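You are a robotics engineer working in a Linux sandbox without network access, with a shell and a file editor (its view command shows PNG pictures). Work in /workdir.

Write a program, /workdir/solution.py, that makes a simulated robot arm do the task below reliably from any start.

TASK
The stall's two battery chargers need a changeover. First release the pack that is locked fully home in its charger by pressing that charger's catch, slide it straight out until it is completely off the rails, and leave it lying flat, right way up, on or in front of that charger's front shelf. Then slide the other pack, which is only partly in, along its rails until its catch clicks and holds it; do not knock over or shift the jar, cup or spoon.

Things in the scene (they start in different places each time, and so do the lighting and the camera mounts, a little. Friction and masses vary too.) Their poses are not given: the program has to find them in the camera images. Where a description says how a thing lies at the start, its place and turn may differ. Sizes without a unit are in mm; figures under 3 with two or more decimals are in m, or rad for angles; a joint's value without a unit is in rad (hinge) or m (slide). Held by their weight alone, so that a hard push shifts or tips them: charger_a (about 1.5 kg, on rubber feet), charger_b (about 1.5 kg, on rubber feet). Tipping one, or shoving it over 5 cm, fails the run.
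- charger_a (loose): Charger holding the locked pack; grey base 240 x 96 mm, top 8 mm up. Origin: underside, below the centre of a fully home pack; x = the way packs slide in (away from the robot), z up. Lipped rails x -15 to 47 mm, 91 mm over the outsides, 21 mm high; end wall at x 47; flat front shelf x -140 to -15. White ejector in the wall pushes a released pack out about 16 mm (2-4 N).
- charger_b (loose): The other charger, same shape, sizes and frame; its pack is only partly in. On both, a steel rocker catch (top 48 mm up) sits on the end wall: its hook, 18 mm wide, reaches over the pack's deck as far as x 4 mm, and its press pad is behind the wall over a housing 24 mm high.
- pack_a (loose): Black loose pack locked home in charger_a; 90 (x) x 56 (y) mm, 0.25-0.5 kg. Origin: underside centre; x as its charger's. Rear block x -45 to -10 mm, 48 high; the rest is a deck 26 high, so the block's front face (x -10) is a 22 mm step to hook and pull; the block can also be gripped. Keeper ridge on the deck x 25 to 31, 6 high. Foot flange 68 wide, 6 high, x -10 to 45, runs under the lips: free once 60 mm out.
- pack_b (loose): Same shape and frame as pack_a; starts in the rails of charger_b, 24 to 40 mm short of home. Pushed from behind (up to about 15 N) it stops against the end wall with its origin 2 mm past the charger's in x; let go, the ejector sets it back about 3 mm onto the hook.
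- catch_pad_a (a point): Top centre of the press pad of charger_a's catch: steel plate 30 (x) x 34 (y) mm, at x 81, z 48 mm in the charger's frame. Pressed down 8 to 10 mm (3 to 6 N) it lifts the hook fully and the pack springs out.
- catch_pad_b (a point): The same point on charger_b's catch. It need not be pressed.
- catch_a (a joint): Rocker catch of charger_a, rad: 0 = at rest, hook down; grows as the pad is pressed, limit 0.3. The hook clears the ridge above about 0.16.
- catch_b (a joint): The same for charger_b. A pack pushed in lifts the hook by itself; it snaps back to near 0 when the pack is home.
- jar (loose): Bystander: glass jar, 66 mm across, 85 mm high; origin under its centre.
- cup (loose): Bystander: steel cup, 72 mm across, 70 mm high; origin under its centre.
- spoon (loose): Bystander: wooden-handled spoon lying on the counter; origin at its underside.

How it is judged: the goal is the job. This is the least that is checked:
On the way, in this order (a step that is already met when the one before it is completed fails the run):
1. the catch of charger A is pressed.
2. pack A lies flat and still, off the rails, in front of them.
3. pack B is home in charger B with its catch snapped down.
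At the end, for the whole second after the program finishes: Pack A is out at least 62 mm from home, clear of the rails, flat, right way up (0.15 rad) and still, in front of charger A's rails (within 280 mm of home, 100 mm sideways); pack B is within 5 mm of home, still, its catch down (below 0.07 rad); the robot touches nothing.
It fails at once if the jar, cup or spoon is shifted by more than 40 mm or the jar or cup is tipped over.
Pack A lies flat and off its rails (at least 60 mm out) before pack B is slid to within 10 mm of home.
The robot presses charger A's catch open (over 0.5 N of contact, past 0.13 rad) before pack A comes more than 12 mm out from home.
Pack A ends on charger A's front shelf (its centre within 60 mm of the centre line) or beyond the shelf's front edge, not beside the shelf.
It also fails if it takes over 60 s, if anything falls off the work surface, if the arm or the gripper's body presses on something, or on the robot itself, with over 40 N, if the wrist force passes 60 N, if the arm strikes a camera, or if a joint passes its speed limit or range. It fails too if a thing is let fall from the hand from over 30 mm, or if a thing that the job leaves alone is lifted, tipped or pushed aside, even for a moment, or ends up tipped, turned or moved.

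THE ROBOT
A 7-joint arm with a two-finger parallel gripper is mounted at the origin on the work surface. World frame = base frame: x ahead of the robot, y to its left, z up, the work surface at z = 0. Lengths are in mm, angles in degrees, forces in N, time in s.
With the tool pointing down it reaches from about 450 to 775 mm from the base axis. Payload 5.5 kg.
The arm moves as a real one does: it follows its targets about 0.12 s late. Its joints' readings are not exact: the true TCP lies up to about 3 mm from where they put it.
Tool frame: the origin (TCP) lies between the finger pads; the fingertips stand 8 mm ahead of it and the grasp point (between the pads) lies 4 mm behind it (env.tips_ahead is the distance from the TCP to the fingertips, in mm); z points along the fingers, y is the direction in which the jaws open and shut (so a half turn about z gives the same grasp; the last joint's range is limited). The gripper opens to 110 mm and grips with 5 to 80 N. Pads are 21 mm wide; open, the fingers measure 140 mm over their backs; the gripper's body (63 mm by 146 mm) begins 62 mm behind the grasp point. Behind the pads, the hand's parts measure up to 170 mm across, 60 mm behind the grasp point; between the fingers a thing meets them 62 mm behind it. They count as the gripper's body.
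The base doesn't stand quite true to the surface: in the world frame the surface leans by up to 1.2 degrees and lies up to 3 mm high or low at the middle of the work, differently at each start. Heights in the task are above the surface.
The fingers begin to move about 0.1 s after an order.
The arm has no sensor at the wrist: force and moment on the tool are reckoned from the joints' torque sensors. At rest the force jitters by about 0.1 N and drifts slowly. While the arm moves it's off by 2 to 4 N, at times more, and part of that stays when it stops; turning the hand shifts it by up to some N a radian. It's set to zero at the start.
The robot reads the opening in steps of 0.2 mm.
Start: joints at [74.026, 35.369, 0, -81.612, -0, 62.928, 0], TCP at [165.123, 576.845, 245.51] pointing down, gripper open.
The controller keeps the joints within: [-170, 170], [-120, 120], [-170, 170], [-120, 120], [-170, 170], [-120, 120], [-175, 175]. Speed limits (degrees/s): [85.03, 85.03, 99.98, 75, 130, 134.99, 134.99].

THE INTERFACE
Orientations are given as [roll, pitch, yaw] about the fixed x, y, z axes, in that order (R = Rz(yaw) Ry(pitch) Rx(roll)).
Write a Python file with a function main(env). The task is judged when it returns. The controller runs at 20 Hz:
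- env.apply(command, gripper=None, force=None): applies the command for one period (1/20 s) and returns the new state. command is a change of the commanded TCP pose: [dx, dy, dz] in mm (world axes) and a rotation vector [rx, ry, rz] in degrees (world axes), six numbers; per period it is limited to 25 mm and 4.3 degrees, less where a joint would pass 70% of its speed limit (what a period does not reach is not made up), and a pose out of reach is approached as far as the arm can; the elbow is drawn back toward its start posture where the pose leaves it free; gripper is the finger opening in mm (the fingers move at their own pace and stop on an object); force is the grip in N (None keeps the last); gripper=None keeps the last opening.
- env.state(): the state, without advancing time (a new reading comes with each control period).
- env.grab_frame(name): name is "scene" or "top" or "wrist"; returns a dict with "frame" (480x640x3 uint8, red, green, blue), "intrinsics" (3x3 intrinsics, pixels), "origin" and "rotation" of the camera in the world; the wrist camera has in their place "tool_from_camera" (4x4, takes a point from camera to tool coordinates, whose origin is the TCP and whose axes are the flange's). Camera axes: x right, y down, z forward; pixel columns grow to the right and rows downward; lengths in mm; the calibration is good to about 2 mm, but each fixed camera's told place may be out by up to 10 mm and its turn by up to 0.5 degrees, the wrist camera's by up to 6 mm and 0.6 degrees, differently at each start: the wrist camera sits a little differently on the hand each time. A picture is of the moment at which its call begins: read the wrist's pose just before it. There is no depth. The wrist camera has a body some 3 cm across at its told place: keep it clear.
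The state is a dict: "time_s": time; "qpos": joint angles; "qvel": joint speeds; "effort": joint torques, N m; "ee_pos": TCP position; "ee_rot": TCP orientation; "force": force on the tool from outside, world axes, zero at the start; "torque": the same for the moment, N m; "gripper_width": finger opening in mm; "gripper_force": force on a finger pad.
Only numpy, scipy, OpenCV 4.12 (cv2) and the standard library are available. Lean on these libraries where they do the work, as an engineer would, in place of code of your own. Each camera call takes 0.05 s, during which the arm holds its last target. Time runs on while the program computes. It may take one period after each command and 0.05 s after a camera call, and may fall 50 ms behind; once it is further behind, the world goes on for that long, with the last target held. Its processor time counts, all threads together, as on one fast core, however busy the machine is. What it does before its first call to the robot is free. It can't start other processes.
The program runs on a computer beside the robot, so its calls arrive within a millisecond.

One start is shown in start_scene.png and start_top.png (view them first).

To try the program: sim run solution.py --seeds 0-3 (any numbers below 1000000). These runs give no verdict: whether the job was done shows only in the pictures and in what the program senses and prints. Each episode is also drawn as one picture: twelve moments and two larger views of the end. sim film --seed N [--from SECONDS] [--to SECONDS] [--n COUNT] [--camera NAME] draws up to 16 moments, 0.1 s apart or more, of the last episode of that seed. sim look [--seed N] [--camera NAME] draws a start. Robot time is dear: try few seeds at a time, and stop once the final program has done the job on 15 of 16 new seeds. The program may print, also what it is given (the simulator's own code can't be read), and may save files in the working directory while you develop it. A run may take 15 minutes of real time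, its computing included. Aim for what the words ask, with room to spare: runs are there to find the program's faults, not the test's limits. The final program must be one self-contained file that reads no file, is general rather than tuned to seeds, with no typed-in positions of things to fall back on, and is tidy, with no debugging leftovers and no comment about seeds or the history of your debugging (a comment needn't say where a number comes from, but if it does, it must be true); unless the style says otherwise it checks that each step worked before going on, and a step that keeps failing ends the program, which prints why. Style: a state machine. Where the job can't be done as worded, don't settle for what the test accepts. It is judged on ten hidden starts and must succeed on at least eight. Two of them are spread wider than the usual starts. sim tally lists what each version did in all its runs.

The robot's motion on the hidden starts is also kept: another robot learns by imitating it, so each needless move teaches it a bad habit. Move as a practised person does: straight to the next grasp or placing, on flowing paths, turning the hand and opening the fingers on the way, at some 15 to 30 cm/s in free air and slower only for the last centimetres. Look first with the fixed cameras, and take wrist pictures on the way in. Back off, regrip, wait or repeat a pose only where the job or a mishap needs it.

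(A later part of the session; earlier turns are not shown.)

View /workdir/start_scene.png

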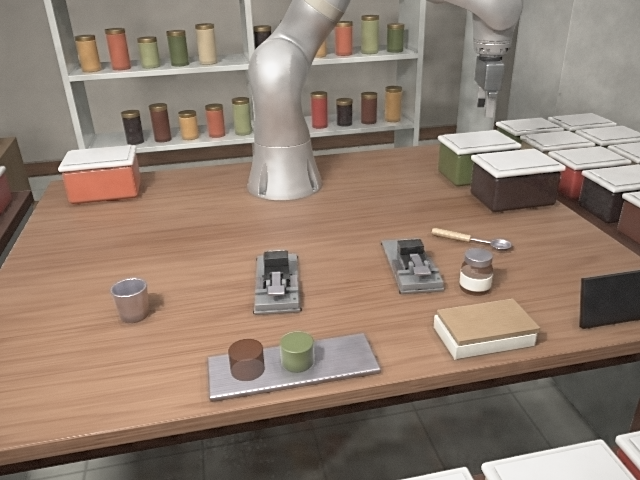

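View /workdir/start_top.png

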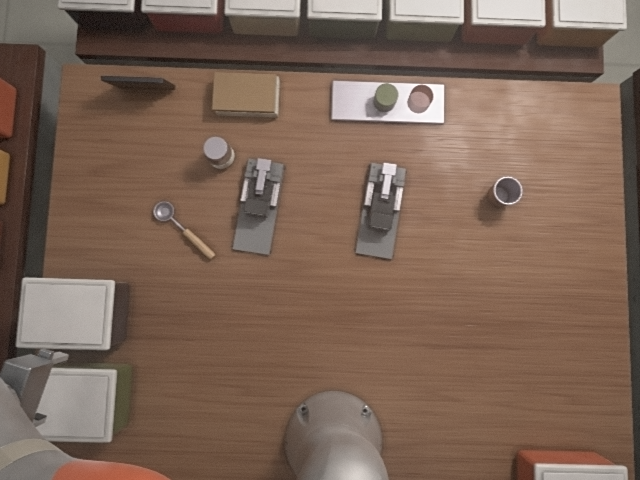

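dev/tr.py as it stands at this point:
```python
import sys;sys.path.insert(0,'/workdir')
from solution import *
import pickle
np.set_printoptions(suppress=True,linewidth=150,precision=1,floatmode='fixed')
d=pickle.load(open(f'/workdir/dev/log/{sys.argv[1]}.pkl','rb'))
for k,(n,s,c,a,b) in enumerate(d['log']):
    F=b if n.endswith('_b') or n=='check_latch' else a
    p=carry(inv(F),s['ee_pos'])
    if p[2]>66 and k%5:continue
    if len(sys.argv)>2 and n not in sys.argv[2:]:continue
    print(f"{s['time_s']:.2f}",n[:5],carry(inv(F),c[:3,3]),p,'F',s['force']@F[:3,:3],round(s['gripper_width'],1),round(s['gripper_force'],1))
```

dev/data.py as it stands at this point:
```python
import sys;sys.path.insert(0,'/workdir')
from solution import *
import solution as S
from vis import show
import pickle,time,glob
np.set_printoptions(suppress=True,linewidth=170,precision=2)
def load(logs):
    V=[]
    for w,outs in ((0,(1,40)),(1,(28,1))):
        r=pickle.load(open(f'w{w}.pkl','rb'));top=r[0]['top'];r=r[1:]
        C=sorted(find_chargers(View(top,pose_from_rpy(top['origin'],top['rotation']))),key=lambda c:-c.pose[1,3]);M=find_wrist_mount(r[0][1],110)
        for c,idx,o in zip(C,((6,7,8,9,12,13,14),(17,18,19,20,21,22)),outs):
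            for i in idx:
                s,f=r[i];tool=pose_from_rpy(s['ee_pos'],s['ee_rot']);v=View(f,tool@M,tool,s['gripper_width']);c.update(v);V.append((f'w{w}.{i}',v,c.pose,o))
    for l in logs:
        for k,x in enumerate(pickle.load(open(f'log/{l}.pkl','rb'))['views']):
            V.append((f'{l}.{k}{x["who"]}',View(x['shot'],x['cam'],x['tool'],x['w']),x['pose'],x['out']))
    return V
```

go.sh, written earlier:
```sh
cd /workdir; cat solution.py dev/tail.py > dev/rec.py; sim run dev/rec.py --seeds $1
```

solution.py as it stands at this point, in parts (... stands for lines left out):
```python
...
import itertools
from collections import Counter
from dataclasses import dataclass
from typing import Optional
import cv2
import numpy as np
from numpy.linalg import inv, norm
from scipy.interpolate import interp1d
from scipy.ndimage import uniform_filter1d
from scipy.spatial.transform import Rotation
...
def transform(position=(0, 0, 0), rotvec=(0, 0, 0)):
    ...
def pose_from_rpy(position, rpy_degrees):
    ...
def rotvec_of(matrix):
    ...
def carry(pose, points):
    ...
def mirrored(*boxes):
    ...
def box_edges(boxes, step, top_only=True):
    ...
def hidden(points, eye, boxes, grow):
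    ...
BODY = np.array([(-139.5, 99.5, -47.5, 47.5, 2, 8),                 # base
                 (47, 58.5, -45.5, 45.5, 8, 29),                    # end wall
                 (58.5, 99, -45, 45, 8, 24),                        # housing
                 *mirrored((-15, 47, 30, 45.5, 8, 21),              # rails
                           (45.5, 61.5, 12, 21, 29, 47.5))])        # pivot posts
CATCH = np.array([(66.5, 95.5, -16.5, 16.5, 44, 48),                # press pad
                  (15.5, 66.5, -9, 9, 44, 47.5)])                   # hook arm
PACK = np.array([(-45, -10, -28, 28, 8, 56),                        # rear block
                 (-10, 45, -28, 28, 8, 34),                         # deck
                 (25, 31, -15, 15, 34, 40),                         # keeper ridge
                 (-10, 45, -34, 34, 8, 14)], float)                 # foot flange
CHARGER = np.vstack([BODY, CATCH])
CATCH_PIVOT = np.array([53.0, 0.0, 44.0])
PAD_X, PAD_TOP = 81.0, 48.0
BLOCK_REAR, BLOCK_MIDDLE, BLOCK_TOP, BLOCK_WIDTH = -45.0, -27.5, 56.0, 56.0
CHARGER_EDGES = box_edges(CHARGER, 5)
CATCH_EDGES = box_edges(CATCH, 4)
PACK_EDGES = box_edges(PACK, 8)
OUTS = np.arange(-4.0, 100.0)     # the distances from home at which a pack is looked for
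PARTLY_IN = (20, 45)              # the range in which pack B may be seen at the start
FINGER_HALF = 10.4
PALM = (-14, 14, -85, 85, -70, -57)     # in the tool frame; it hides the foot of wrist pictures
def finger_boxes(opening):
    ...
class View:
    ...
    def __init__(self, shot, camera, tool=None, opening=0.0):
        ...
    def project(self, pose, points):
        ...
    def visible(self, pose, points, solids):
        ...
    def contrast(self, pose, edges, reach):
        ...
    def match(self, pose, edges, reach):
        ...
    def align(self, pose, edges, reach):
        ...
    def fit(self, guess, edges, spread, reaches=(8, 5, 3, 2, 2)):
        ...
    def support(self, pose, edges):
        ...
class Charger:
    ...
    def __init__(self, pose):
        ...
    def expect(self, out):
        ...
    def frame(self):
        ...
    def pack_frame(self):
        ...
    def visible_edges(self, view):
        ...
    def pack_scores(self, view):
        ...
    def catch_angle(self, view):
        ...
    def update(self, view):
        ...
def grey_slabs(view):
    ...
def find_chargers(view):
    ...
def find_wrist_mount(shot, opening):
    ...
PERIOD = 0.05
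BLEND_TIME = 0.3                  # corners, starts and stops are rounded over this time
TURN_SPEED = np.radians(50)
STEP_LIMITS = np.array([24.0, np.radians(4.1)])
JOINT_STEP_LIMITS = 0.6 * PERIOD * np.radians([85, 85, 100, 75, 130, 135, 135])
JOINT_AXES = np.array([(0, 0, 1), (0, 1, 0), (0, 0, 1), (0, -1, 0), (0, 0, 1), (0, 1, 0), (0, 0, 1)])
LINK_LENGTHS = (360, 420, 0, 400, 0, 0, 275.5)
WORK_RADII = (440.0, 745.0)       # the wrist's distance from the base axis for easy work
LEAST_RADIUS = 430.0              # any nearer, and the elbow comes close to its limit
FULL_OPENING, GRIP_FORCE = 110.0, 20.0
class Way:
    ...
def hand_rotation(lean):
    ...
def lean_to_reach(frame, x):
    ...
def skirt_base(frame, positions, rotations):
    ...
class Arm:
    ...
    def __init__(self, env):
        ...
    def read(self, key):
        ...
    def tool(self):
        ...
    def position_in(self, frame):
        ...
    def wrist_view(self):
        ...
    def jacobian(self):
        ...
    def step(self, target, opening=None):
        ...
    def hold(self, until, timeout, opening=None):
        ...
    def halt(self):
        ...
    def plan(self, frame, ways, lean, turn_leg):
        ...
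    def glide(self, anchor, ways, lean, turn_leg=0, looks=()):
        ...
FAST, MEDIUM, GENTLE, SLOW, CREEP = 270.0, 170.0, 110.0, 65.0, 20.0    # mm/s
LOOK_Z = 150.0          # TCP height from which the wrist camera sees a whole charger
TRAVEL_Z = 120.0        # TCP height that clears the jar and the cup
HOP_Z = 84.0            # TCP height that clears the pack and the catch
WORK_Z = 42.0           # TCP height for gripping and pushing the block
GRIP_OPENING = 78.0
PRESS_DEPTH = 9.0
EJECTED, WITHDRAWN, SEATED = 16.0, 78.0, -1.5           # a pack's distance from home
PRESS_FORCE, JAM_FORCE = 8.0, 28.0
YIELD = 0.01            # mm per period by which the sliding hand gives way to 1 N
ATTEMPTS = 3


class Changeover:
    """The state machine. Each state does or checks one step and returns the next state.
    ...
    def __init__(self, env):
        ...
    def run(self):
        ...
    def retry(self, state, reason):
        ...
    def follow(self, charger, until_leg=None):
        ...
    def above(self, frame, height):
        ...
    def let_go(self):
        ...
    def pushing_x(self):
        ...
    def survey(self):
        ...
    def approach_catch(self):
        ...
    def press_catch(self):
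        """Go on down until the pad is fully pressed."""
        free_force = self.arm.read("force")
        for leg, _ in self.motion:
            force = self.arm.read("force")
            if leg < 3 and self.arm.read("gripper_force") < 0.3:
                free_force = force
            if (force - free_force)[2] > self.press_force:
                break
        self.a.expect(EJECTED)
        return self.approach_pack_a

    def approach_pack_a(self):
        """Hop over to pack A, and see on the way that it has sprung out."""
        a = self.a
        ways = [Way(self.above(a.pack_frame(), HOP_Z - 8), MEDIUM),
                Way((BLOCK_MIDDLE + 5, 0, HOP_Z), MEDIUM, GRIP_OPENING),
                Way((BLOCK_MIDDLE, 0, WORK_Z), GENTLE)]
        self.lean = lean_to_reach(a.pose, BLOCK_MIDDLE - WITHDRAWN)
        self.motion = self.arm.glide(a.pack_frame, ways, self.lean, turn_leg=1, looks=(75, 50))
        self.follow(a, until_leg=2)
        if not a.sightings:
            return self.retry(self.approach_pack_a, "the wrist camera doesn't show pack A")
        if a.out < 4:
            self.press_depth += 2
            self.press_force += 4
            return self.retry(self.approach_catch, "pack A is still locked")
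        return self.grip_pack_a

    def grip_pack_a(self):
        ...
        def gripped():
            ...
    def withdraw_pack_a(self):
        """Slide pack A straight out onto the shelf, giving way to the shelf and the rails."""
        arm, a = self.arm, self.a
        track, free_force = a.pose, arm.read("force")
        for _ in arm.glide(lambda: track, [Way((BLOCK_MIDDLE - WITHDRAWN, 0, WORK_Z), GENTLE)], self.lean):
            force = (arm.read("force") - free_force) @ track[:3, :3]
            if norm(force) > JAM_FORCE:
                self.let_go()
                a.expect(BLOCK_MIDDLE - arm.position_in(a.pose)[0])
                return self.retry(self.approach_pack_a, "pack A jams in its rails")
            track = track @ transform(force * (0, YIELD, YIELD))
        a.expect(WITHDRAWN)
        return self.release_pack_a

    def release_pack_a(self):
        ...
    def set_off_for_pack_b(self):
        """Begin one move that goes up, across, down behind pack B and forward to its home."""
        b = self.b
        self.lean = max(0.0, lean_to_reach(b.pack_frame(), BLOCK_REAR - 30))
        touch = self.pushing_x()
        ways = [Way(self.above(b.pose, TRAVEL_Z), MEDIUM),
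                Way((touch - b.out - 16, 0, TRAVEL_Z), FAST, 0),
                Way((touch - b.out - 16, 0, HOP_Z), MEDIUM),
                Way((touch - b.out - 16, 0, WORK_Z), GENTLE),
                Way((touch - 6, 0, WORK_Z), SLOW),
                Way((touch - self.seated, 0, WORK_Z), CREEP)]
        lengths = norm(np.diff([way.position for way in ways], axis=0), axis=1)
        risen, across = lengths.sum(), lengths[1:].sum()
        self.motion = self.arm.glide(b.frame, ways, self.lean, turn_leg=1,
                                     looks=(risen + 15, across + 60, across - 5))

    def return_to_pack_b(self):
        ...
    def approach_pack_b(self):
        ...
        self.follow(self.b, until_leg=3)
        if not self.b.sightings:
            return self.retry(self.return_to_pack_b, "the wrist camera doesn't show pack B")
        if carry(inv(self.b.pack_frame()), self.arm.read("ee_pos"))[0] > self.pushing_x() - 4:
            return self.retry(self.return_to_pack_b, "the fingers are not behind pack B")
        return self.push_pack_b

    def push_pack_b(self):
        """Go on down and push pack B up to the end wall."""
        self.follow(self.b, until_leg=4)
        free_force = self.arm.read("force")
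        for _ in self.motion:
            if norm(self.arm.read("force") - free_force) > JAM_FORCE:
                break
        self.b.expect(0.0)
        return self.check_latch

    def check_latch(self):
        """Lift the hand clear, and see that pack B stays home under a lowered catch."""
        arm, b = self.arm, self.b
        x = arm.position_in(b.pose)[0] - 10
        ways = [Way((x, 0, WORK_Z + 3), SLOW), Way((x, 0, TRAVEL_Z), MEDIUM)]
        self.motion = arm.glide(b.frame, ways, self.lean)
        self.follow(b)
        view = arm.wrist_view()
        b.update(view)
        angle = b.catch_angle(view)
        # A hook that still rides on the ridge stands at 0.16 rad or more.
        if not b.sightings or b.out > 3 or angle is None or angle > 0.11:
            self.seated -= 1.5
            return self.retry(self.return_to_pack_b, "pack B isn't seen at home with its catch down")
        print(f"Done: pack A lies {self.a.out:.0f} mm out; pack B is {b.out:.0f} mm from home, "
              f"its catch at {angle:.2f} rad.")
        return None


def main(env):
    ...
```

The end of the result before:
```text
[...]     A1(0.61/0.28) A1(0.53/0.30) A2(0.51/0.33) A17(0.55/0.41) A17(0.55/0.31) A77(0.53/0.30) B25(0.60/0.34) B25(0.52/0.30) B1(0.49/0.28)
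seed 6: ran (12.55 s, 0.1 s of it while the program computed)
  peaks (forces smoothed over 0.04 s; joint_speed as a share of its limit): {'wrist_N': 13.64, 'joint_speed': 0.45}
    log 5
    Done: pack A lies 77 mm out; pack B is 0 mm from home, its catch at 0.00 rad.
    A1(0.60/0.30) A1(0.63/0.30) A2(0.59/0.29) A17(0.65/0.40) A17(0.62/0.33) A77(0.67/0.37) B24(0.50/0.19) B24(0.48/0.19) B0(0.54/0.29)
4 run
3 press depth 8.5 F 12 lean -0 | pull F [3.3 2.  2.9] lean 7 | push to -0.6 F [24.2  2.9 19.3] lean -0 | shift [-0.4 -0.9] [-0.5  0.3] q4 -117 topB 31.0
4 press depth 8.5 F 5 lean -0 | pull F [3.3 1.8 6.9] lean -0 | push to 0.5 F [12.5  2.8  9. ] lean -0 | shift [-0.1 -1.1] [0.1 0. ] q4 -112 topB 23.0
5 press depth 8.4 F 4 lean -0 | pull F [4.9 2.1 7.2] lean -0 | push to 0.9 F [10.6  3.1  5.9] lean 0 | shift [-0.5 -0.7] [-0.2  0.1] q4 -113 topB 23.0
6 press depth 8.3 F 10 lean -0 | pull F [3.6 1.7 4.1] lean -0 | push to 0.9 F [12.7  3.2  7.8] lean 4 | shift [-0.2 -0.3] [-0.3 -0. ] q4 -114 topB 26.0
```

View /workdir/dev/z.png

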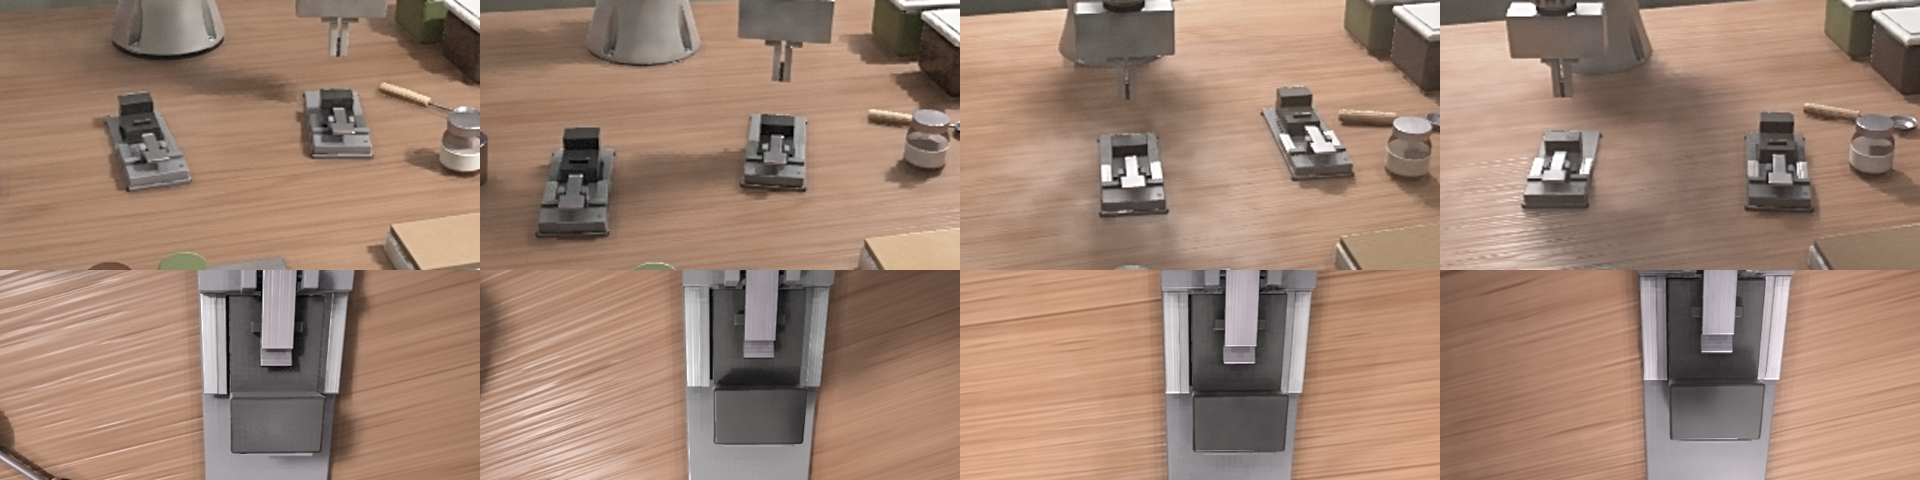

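```bash
cd /workdir; python3 dev/tr.py 3 push_pack_b check_latch; echo; python3 dev/tr.py 5 push_pack_b check_latch | tail -30 | head -24
```

```text
10.14 push_ [-102.1    0.0   52.8] [-102.4    0.0   64.1] F [ 0.1 -3.0 -0.6] 0.5 0.0
10.19 push_ [-101.2    0.0   48.8] [-102.2    0.0   58.8] F [ 0.3 -2.8 -1.8] 0.5 0.0
10.24 push_ [-99.8   0.0  45.8] [-101.8   -0.0   54.0] F [ 0.6 -3.9 -2.2] 0.5 0.0
10.29 push_ [-97.8   0.0  43.6] [-101.0   -0.0   50.0] F [ 0.7 -3.4 -1.8] 0.5 0.0
10.34 push_ [-95.3   0.0  42.3] [-99.6  -0.0  46.8] F [-1.2 -3.4 -1.9] 0.5 0.0
10.39 push_ [-92.2   0.0  42.0] [-97.7  -0.0  44.6] F [-0.7 -2.5 -3.3] 0.5 0.0
10.44 push_ [-89.0   0.0  42.0] [-95.3  -0.1  43.2] F [-2.5 -2.6 -2.0] 0.5 0.0
10.49 push_ [-85.8   0.0  42.0] [-92.5  -0.0  42.5] F [-1.4 -3.0 -0.7] 0.5 0.0
10.54 push_ [-82.5   0.0  42.0] [-89.4  -0.0  42.2] F [-0.1 -1.8 -1.1] 0.5 0.0
10.59 push_ [-79.3   0.0  42.0] [-86.3  -0.0  42.1] F [-2.8 -1.6  0.3] 0.5 1.1
10.64 push_ [-76.0   0.0  42.0] [-83.1   0.0  42.0] F [-2.0 -2.7  0.2] 0.5 1.0
10.69 push_ [-72.8   0.0  42.0] [-79.8   0.0  42.0] F [-1.5 -3.2 -0.2] 0.5 1.0
10.74 push_ [-69.6   0.0  42.0] [-76.7  -0.0  42.0] F [-4.7 -3.3  4.3] 0.5 2.7
10.79 push_ [-66.7   0.0  42.0] [-73.6   0.0  42.0] F [-6.4 -2.5  6.5] 0.5 3.3
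10.84 push_ [-64.2   0.0  42.0] [-70.7  -0.0  42.0] F [-13.4  -2.7  13.0] 0.5 6.5
10.89 push_ [-62.1   0.0  42.0] [-68.1  -0.0  42.0] F [-15.1  -2.4  15.6] 0.5 8.1
10.94 push_ [-60.3   0.0  42.0] [-65.6   0.0  42.0] F [-12.6  -2.2  13.4] 0.5 6.4
10.99 push_ [-59.0   0.0  42.0] [-63.4   0.0  42.1] F [-11.8  -2.5  13.6] 0.5 6.2
11.04 push_ [-57.9   0.0  42.0] [-61.6   0.0  42.1] F [-11.6  -3.3  12.8] 0.5 6.2
11.09 push_ [-56.9   0.0  42.0] [-60.1   0.0  42.1] F [-11.7  -2.7  12.7] 0.5 6.2
11.14 push_ [-56.0   0.0  42.0] [-58.8   0.0  42.0] F [-7.2 -3.8  5.9] 0.5 4.0
11.19 push_ [-55.2   0.0  42.0] [-57.7   0.0  42.0] F [-8.6 -2.2  8.5] 0.5 4.4
11.24 push_ [-54.7   0.0  42.0] [-56.8   0.0  42.0] F [-16.2  -3.1  12.8] 0.5 8.4
11.29 push_ [-54.2   0.0  42.0] [-56.6  -0.0  42.0] F [-24.2  -2.4  19.7] 0.5 12.0
11.34 check [-54.5   0.0  42.1] [-56.3  -0.0  42.0] F [-21.5  -2.9  19.0] 0.5 10.9
11.39 check [-55.2   0.0  42.3] [-56.0  -0.0  42.0] F [-19.0  -3.1  15.3] 0.5 9.6
11.44 check [-56.5   0.0  42.7] [-56.0  -0.0  42.1] F [-13.5  -2.4   5.4] 0.5 6.7
11.49 check [-58.1   0.0  43.5] [-56.3  -0.0  42.3] F [-3.1 -2.8 -4.3] 0.5 1.4
11.54 check [-59.8   0.0  45.8] [-57.0  -0.1  42.8] F [-2.4 -2.9 -4.3] 0.5 1.3
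11.59 check [-61.5   0.0  49.4] [-58.4  -0.1  44.0] F [-0.7 -3.1 -3.9] 0.5 0.0
11.64 check [-62.9   0.0  54.4] [-59.7  -0.1  46.3] F [ 0.4 -2.4 -2.9] 0.5 0.0
11.69 check [-63.8   0.0  60.6] [-61.3  -0.1  49.9] F [ 0.2 -2.6 -4.0] 0.5 0.0
11.74 check [-64.2   0.0  68.1] [-62.6  -0.1  54.6] F [-0.1 -1.9 -4.1] 0.5 0.0
11.79 check [-64.2   0.0  76.5] [-63.5  -0.0  60.7] F [ 0.1 -3.4 -3.4] 0.5 0.0
11.89 check [-64.2   0.0  93.5] [-64.1   0.0  75.8] F [ 0.6 -2.1 -3.4] 0.5 0.0
12.14 check [-64.2   0.0 119.1] [-64.1   0.1 111.5] F [ 0.5 -1.7 -1.6] 0.5 0.0

9.25 push_ [-79.5  -0.0  42.0] [-86.0   0.0  42.8] F [ 1.9 -5.9  0.2] 0.5 0.0
9.30 push_ [-76.2  -0.0  42.0] [-83.0   0.0  42.3] F [ 2.6 -6.3 -0.1] 0.5 0.0
9.35 push_ [-73.0  -0.0  42.0] [-79.9  -0.0  42.1] F [ 2.3 -5.9 -0.3] 0.5 0.0
9.40 push_ [-69.8  -0.0  42.0] [-76.8   0.0  42.0] F [ 1.1 -6.0  0.7] 0.5 0.7
9.45 push_ [-66.9  -0.0  42.0] [-73.7   0.0  42.0] F [-1.7 -6.3  2.6] 0.5 2.1
9.50 push_ [-64.4  -0.0  42.0] [-70.7   0.0  42.0] F [-2.5 -5.9  3.0] 0.5 2.3
9.55 push_ [-62.2  -0.0  42.0] [-68.1   0.0  41.9] F [-7.3 -4.7  9.0] 0.5 5.1
9.60 push_ [-60.4  -0.0  42.0] [-65.8   0.0  41.9] F [-8.4 -4.4  9.1] 0.5 5.8
9.65 push_ [-59.0  -0.0  42.0] [-63.6   0.0  41.9] F [-6.0 -4.4  5.8] 0.5 4.5
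9.70 push_ [-58.0  -0.0  42.0] [-61.7   0.0  41.9] F [-5.5 -4.4  3.9] 0.5 4.0
9.75 push_ [-57.0  -0.0  42.0] [-60.2   0.0  41.9] F [-5.5 -4.9  2.8] 0.5 3.9
9.80 push_ [-56.1  -0.0  42.0] [-59.0   0.0  41.8] F [-5.9 -4.6  2.7] 0.5 3.9
9.85 push_ [-55.3  -0.0  42.0] [-57.9   0.0  41.8] F [-6.0 -4.3  2.0] 0.5 3.9
9.90 push_ [-54.7  -0.0  42.0] [-57.0   0.0  41.8] F [-6.3 -4.1  1.7] 0.5 3.9
9.95 push_ [-54.3  -0.0  42.0] [-56.1   0.0  41.8] F [ 1.1 -4.1 -1.0] 0.5 1.0
10.00 push_ [-54.0  -0.0  42.0] [-55.4   0.0  41.9] F [-3.1 -3.0 -1.4] 0.5 2.3
10.05 push_ [-53.9  -0.0  42.0] [-55.0   0.0  41.8] F [-3.0 -2.6 -0.8] 0.5 2.3
10.10 push_ [-53.9  -0.0  42.0] [-54.7   0.0  41.8] F [-3.6 -2.6 -0.5] 0.5 2.3
10.15 check [-54.1  -0.0  42.1] [-54.5   0.0  41.8] F [-3.3 -2.7 -0.4] 0.5 2.3
10.20 check [-54.9  -0.0  42.3] [-54.5   0.0  41.9] F [-2.0 -3.0 -0.9] 0.5 1.7
10.25 check [-56.1  -0.0  42.7] [-54.8   0.0  42.0] F [-1.2 -3.2 -1.3] 0.5 1.6
10.30 check [-57.8  -0.0  43.5] [-55.6   0.0  42.2] F [-1.1 -3.4 -1.3] 0.5 1.5
10.35 check [-59.5  -0.0  45.8] [-56.6   0.0  42.8] F [ 1.4 -4.0 -0.1] 0.5 0.0
10.40 check [-61.1  -0.0  49.4] [-57.9  -0.0  44.0] F [ 1.1 -4.9 -0.6] 0.5 0.0
```

```bash
cd /workdir; python3 - <<'E'
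s=open('solution.py').read()
def rep(a,b):
    global s
    assert s.count(a)==1,a
    s=s.replace(a,b)
i=s.index("    def push_pack_b");j=s.index("    def check_latch")
s=s[:i]+'''    def push_pack_b(self):
        """Go on down and push pack B until its catch clicks or it meets the end wall."""
        arm, b = self.arm, self.b
        self.follow(b, until_leg=4)
        free_force, riding_load = arm.read("force"), None
        for _ in self.motion:
            if norm(arm.read("force") - free_force) > JAM_FORCE:
                break
            out = self.pushing_x() - carry(inv(b.pose), arm.read("ee_pos"))[0]
            if out < self.seated + LATCH_STRETCH:
                # The load is steady while the hook rides the ridge, and falls as it snaps down.
                load = arm.read("gripper_force")
                if riding_load is None:
                    riding_load = load
                if not 0.72 * riding_load <= load <= riding_load + 3:
                    break
        b.expect(0.0)
        return self.check_latch

'''+s[j:]
rep("16.0, 78.0, -1.5           # a pack's distance from home\n","""16.0, 80.0, -3.0           # a pack's distance from home
HOME_TOLERANCE = 4.0
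LATCH_STRETCH = 9.5     # the last part of the push, in which the click is felt for
""")
rep("Way((touch - 6, 0, WORK_Z), SLOW)","Way((touch - self.seated - LATCH_STRETCH, 0, WORK_Z), SLOW)")
rep("if a.out < 4:","if a.out <= HOME_TOLERANCE:")
rep("b.out > 3 or","b.out > HOME_TOLERANCE or")
rep("Way((x, 0, WORK_Z + 3), SLOW)","Way((x, 0, WORK_Z), SLOW)")
rep("""        a = self.a
        ways = [Way(self.above(a.pack""","""        a = self.a
        a.expect(max(a.out, EJECTED))
        ways = [Way(self.above(a.pack""")
rep("        self.a.expect(EJECTED)\n","")
open('solution.py','w').write(s)
E
cat solution.py dev/tail.py > dev/fault.py; cat >> dev/fault.py <<'E'
_f=find_chargers
find_chargers=lambda v:_f(v)[::-1]
PRESS_DEPTH=2.5;SEATED=4.0;LATCH_STRETCH=2.0
_r=Changeover.retry
def retry(s,st,why):
    global LATCH_STRETCH
    if 'still locked' in why:s.press_depth=9
    if 'catch down' in why:s.seated=-4.5;LATCH_STRETCH=9.5
    return _r(s,st,why)
Changeover.retry=retry
_c=Charger.catch_angle
def ca(s,v):
    a=_c(s,v);print('angle',a,'out',s.out);return a
Charger.catch_angle=ca
E
sim run dev/fault.py --seeds 7 | grep -v drawn;  bash dev/go.sh 8-11 | grep -v -E "drawn|printed"; python3 dev/sm.py 7 11
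```

View /workdir/dev/z.png

```text
seed 7: ran (22.16 s, 0.11 s of it while the program computed)
  peaks (forces smoothed over 0.04 s; joint_speed as a share of its limit): {'wrist_N': 12.79, 'joint_speed': 0.58}
  printed:
    log 7
    Trying again: this charger's pack is not the locked one.
    Trying again: pack A is still locked.
    angle 0.019999999999999997 out 15.0
    Trying again: pack B isn't seen at home with its catch down.
    angle -0.02 out 1.0
    Done: pack A lies 80 mm out; pack B is 1 mm from home, its catch at -0.02 rad.
    A34(0.57/0.35) A34(0.53/0.35) A34(0.49/0.29) A-1(0.33/0.26) A-1(0.31/0.24) A1(0.31/0.27) A0(0.35/0.26) A1(0.39/0.21) A1(0.46/0.20) A1(0.42/0.23) A1(0.42/0.24) A16(0.35/0.30) A16(0.36/0.25) A80(0.50/0.26) B33(0.49/0.27) B33(0.50/0.27) B15(0.56/0.27) B15(0.57/0.26) B15(0.58/0.26) B15(0.54/0.26) B1(0.55/0.33)
1 run
seed 8: ran (12.66 s, 0.11 s of it while the program computed)
  peaks (forces smoothed over 0.04 s; joint_speed as a share of its limit): {'wrist_N': 7.44, 'joint_speed': 0.5}
    log 9
    Done: pack A lies 79 mm out; pack B is 1 mm from home, its catch at -0.02 rad.
    A1(0.54/0.29) A1(0.59/0.29) A1(0.55/0.29) A18(0.50/0.36) A17(0.49/0.30) A79(0.63/0.32) B38(0.49/0.43) B37(0.43/0.35) B1(0.49/0.35)
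seed 9: ran (12.77 s, 0.12 s of it while the program computed)
  peaks (forces smoothed over 0.04 s; joint_speed as a share of its limit): {'wrist_N': 11.23, 'joint_speed': 0.41}
    log 10
    Done: pack A lies 80 mm out; pack B is 1 mm from home, its catch at -0.04 rad.
    A0(0.52/0.31) A1(0.40/0.24) A0(0.39/0.21) A17(0.38/0.26) A15(0.37/0.24) A80(0.50/0.29) B27!? B26(0.40/0.19) B1(0.43/0.25)
seed 10: ran (13.04 s, 0.09 s of it while the program computed)
  peaks (forces smoothed over 0.04 s; joint_speed as a share of its limit): {'wrist_N': 9.78, 'joint_speed': 0.48}
    log 11
    Done: pack A lies 79 mm out; pack B is 1 mm from home, its catch at 0.02 rad.
    A1(0.61/0.30) A1(0.60/0.29) A2(0.57/0.32) A18(0.55/0.34) A17(0.56/0.30) A79(0.59/0.34) B28(0.58/0.30) B28(0.57/0.30) B1(0.55/0.30)
seed 11: ran (13.37 s, 0.12 s of it while the program computed)
  peaks (forces smoothed over 0.04 s; joint_speed as a share of its limit): {'wrist_N': 18.61, 'joint_speed': 0.47}
    log 8
    Done: pack A lies 79 mm out; pack B is 1 mm from home, its catch at 0.00 rad.
    A0!? A-1(0.41/0.31) A-1(0.45/0.32) A17(0.44/0.33) A17(0.41/0.28) A79(0.56/0.27) B36(0.53/0.35) B36(0.49/0.33) B1(0.55/0.32)
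4 run
7 press depth 8.4 F 3 lean -0 | pull F [4.3 1.3 2.1] lean -0 | push to 1.2 F [12.   2.1  7. ] lean 4 | shift [ 0.  -0.6] [-0.1  0.1] q4 -117 topB 34.0
8 press depth 8.5 F 5 lean -0 | pull F [4.1 1.5 4.4] lean -0 | push to 0.2 F [12.1  3.6 10.7] lean 2 | shift [ 0.3 -0.9] [0.3 1. ] q4 -116 topB 34.0
9 press depth 8.5 F 3 lean -0 | pull F [3.  2.6 7.4] lean -0 | push to 0.4 F [8.3 2.8 4.4] lean 13 | shift [ 0.6 -1.3] [0.3 0.8] q4 -115 topB 37.0
10 press depth 8.6 F 4 lean -0 | pull F [4.8 1.3 9.7] lean 10 | push to -0.4 F [13.5  2.3  4.4] lean 0 | shift [ 1.1 -0.8] [-0.5 -0.3] q4 -116 topB 27.0
11 press depth 8.5 F 4 lean -0 | pull F [2.8 1.5 7.3] lean 5 | push to 0.4 F [8.1 2.5 3.3] lean 4 | shift [-0.  -0.8] [0.1 0.2] q4 -117 topB 28.0
```

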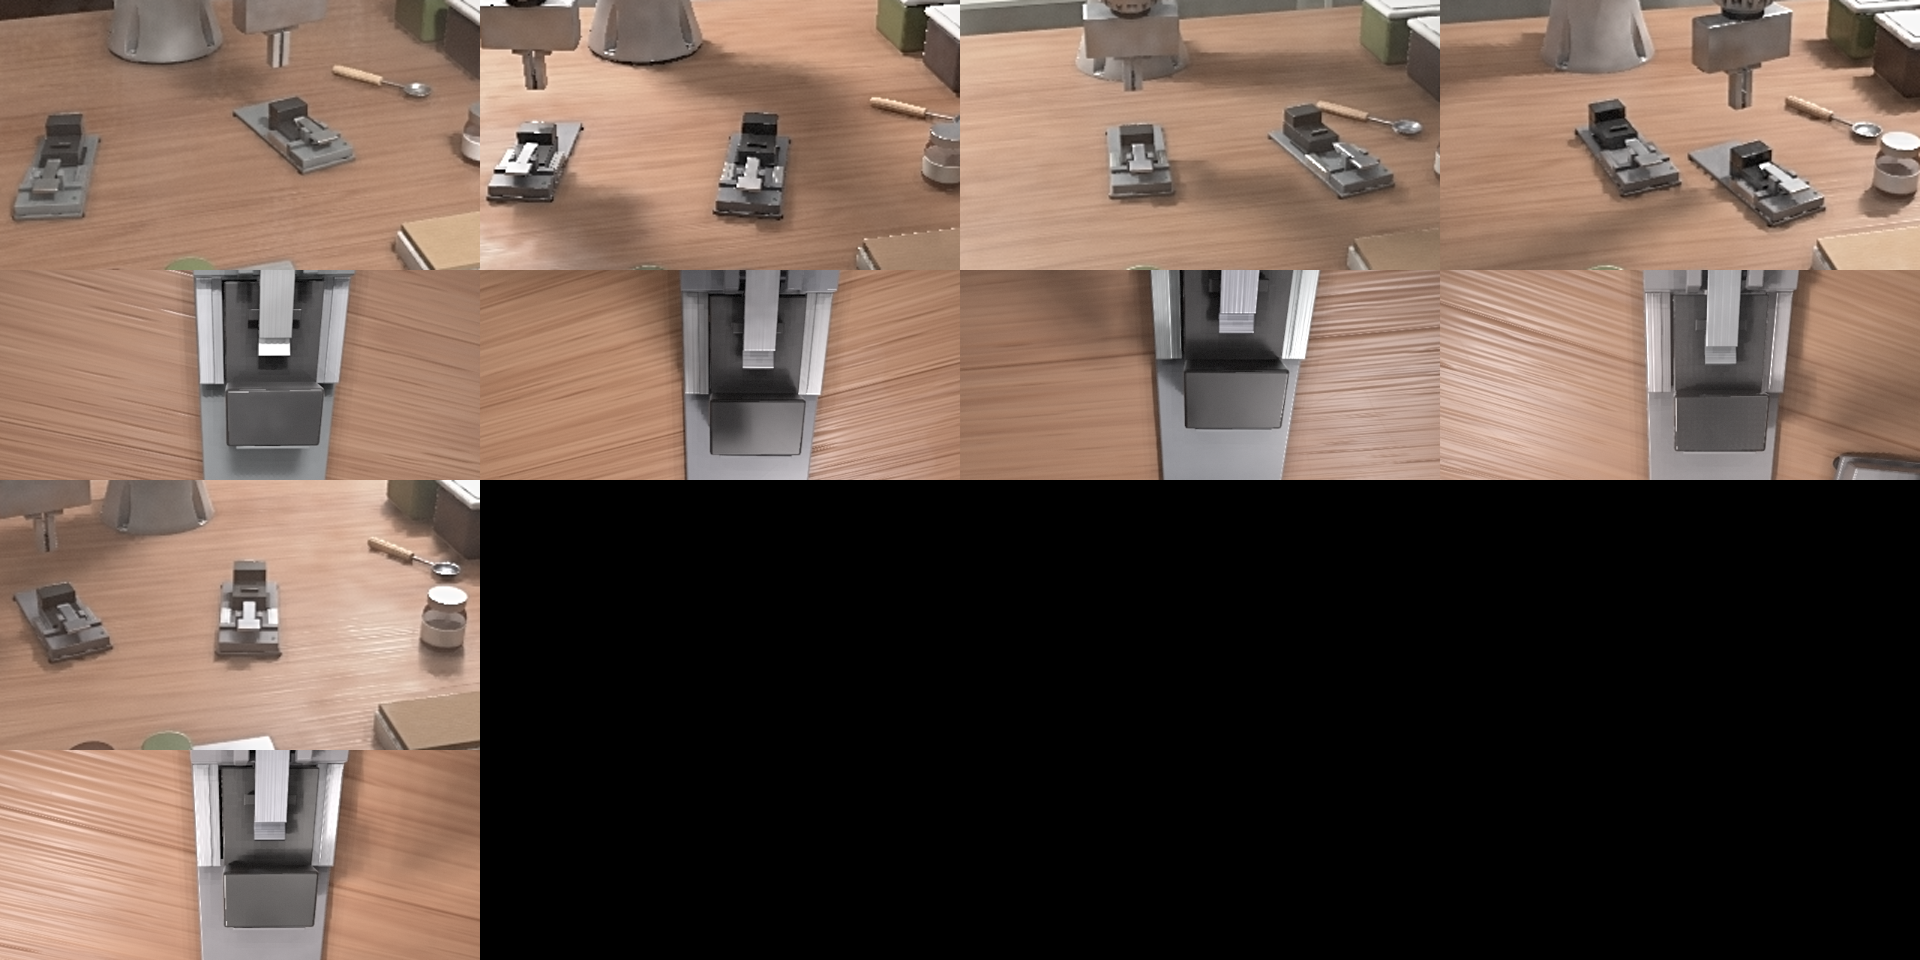

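```bash
cd /workdir/dev; cat > t7.py <<'E'
from data import *
rng=np.random.default_rng(0);I=[];tot=np.zeros(3,int)
for l in range(2,12):
    d=pickle.load(open(f'log/{l}.pkl','rb'))
    if l==7:continue
    for who,n in(('A',3),('B',2)):
        X=[x for x in d['views'] if x['who']==who];V=[View(x['shot'],x['cam'],x['tool'],x['w']) for x in X[:n]]
        T=X[4 if who=='A' else 1]['pose'];err=[]
        c=Charger(T);c.expect(X[n-1]['out']);q=[(len(c.visible_edges(v)),round(float(v.fit(T,c.visible_edges(v),(3,3,3,.01,.01,.01))[1]),2)) for v in V]
        for k in range(12):
            c=Charger(T@transform(rng.uniform(-1,1,3)*((20,20,8) if who=='A' else (10,10,7)),rng.uniform(-1,1,3)*(.015,.015,.025)));c.expect(X[0]['before'][1])
            for v in V:c.update(v)
            p=(85,0,48) if who=='A' else (-45,0,42)
            err.append(norm(carry(c.pose,p)-carry(T,p)) if c.seen_close else -1)
        err=np.array(err);tot+=[(err<0).sum(),(err>2).sum(),len(err)]
        print(l,who,q,'guess err',show(inv(T)@X[0]['before'][0]),np.round(err,1))
        for x,v in zip(X,V):
            if not x['fit']:
                im=v.frame[...,::-1].copy()
                for u in v.project(x['pose'],Charger(x['pose']).visible_edges(v)[:,0]):cv2.circle(im,tuple(np.rint(u).astype(int).tolist()),1,(0,255,0),-1)
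                I.append(im)
print('unseen, >2mm, total',tot)
cv2.imwrite('z.png',np.hstack(I))
E
OPENBLAS_NUM_THREADS=1 python3 t7.py
```

View /workdir/dev/z.png

```text
2 A [(217, 0.59), (255, 0.78), (206, 0.69)] guess err [ 8.05  4.96 -2.97 -0.24  0.48  0.66] [2.2 2.3 2.5 5.2 2.5 2.3 2.8 2.4 2.3 2.2 2.3 2.5]
2 B [(74, 0.82), (99, 0.85)] guess err [0.63 0.56 1.5  0.25 0.43 0.09] [0.3 1.3 1.6 1.  1.1 0.5 0.9 0.4 1.3 0.5 0.5 0.3]
3 A [(209, 0.65), (232, 0.79), (206, 0.7)] guess err [-1.33 -6.4   1.24 -0.3   1.13  0.32] [1.5 3.5 3.1 1.8 2.2 2.7 1.2 1.5 2.2 1.8 3.4 2.9]
3 B [(133, 0.91), (108, 0.88)] guess err [-1.88  0.47 -1.31 -0.68  0.42  0.93] [ 0.4  0.7  0.6  0.7  0.1  1.2  0.2 21.5  1.2  0.3 24.5 24.5]
4 A [(217, 0.69), (242, 0.83), (192, 0.73)] guess err [-6.07  1.18  2.88 -0.91  0.44 -0.04] [ 1.8  1.3  1.7  2.4  2.   1.2  1.6 11.8  2.1  2.2  2.   1.3]
4 B [(186, 0.89), (116, 0.97)] guess err [ 4.19 -0.32 -3.71 -0.79 -0.08  0.08] [ 0.3 12.7  0.3  0.2  0.2  0.3  0.2 10.5  0.2 26.4  0.1  0.3]
5 A [(213, 0.77), (247, 0.87), (208, 0.75)] guess err [-5.71 -4.27 -3.37 -0.5  -0.21  0.85] [ 1.5  1.1  1.7  1.6  1.1  1.6  1.1  1.7  1.3  1.5  1.5 12.1]
5 B [(79, 0.91), (94, 0.99)] guess err [ 2.05  1.84 -1.58 -0.19  0.04  0.9 ] [0.8 0.8 0.2 0.6 0.6 0.1 0.4 0.3 0.8 0.6 1.1 0.1]
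6 A [(187, 0.84), (254, 0.87), (196, 0.73)] guess err [-6.64 -3.69 -2.09  0.14 -0.24 -0.45] [ 0.5  0.5  0.6  0.5  0.5  5.7  0.6  0.5 15.6  0.8  0.5  0.5]
6 B [(79, 0.85), (98, 0.94)] guess err [-2.89  3.49 -2.62  0.19 -0.3  -0.04] [ 0.7  0.6 10.9  1.   0.8  0.6  0.8  0.4 11.3  0.6  0.2  1.8]
8 A [(201, 0.58), (255, 0.55), (202, 0.61)] guess err [-12.2   -4.54   0.97   0.46   0.77   0.89] [2.6 3.7 7.4 4.5 4.1 5.8 5.6 6.1 4.8 4.8 5.2 1.6]
8 B [(101, 0.68), (107, 0.62)] guess err [3.72 3.19 2.55 0.18 0.21 0.5 ] [ 1.   1.8  1.4  1.4  1.8  1.   3.8 14.9  0.2  2.1  1.5  1.7]
9 A [(221, 0.73), (253, 0.77), (205, 0.8)] guess err [-0.42 -5.37 -0.54 -0.05  0.28  0.64] [2.6 2.4 2.5 2.6 2.5 2.3 2.7 2.2 2.6 2.3 2.6 2.3]
9 B [(73, 0.84), (79, 0.94)] guess err [-0.15  3.24 -1.2   0.36  0.24  0.39] [0.  0.2 0.3 0.9 1.8 0.1 0.3 2.  1.6 0.3 9.8 0.6]
10 A [(215, 0.6), (234, 0.7), (198, 0.7)] guess err [ 9.51  2.96 -1.31  0.25 -0.08  0.28] [14.1  3.   2.5  2.3  4.2  3.2  3.9  2.6  2.4  5.   2.9  6.3]
10 B [(58, 1.0), (94, 0.99)] guess err [ 1.29 -0.46  2.09  0.04  0.17  0.08] [ 0.3  0.4 24.9 18.9  0.2  0.5  0.4  0.1  1.  18.5  0.7 18.3]
11 A [(216, 0.73), (256, 0.84), (204, 0.78)] guess err [-2.04 -0.48 -2.03 -0.61 -0.16 -0.16] [1.5 1.2 1.2 1.1 1.  1.1 1.3 1.3 1.3 1.  1.1 1. ]
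11 B [(137, 0.81), (109, 0.9)] guess err [ 0.37  3.62 -0.54 -0.33 -0.22  0.11] [ 0.2  0.2  0.3  0.2  0.5 14.   0.2  0.4  0.4  0.5 12.4  0.2]
unseen, >2mm, total [  0  80 216]
```

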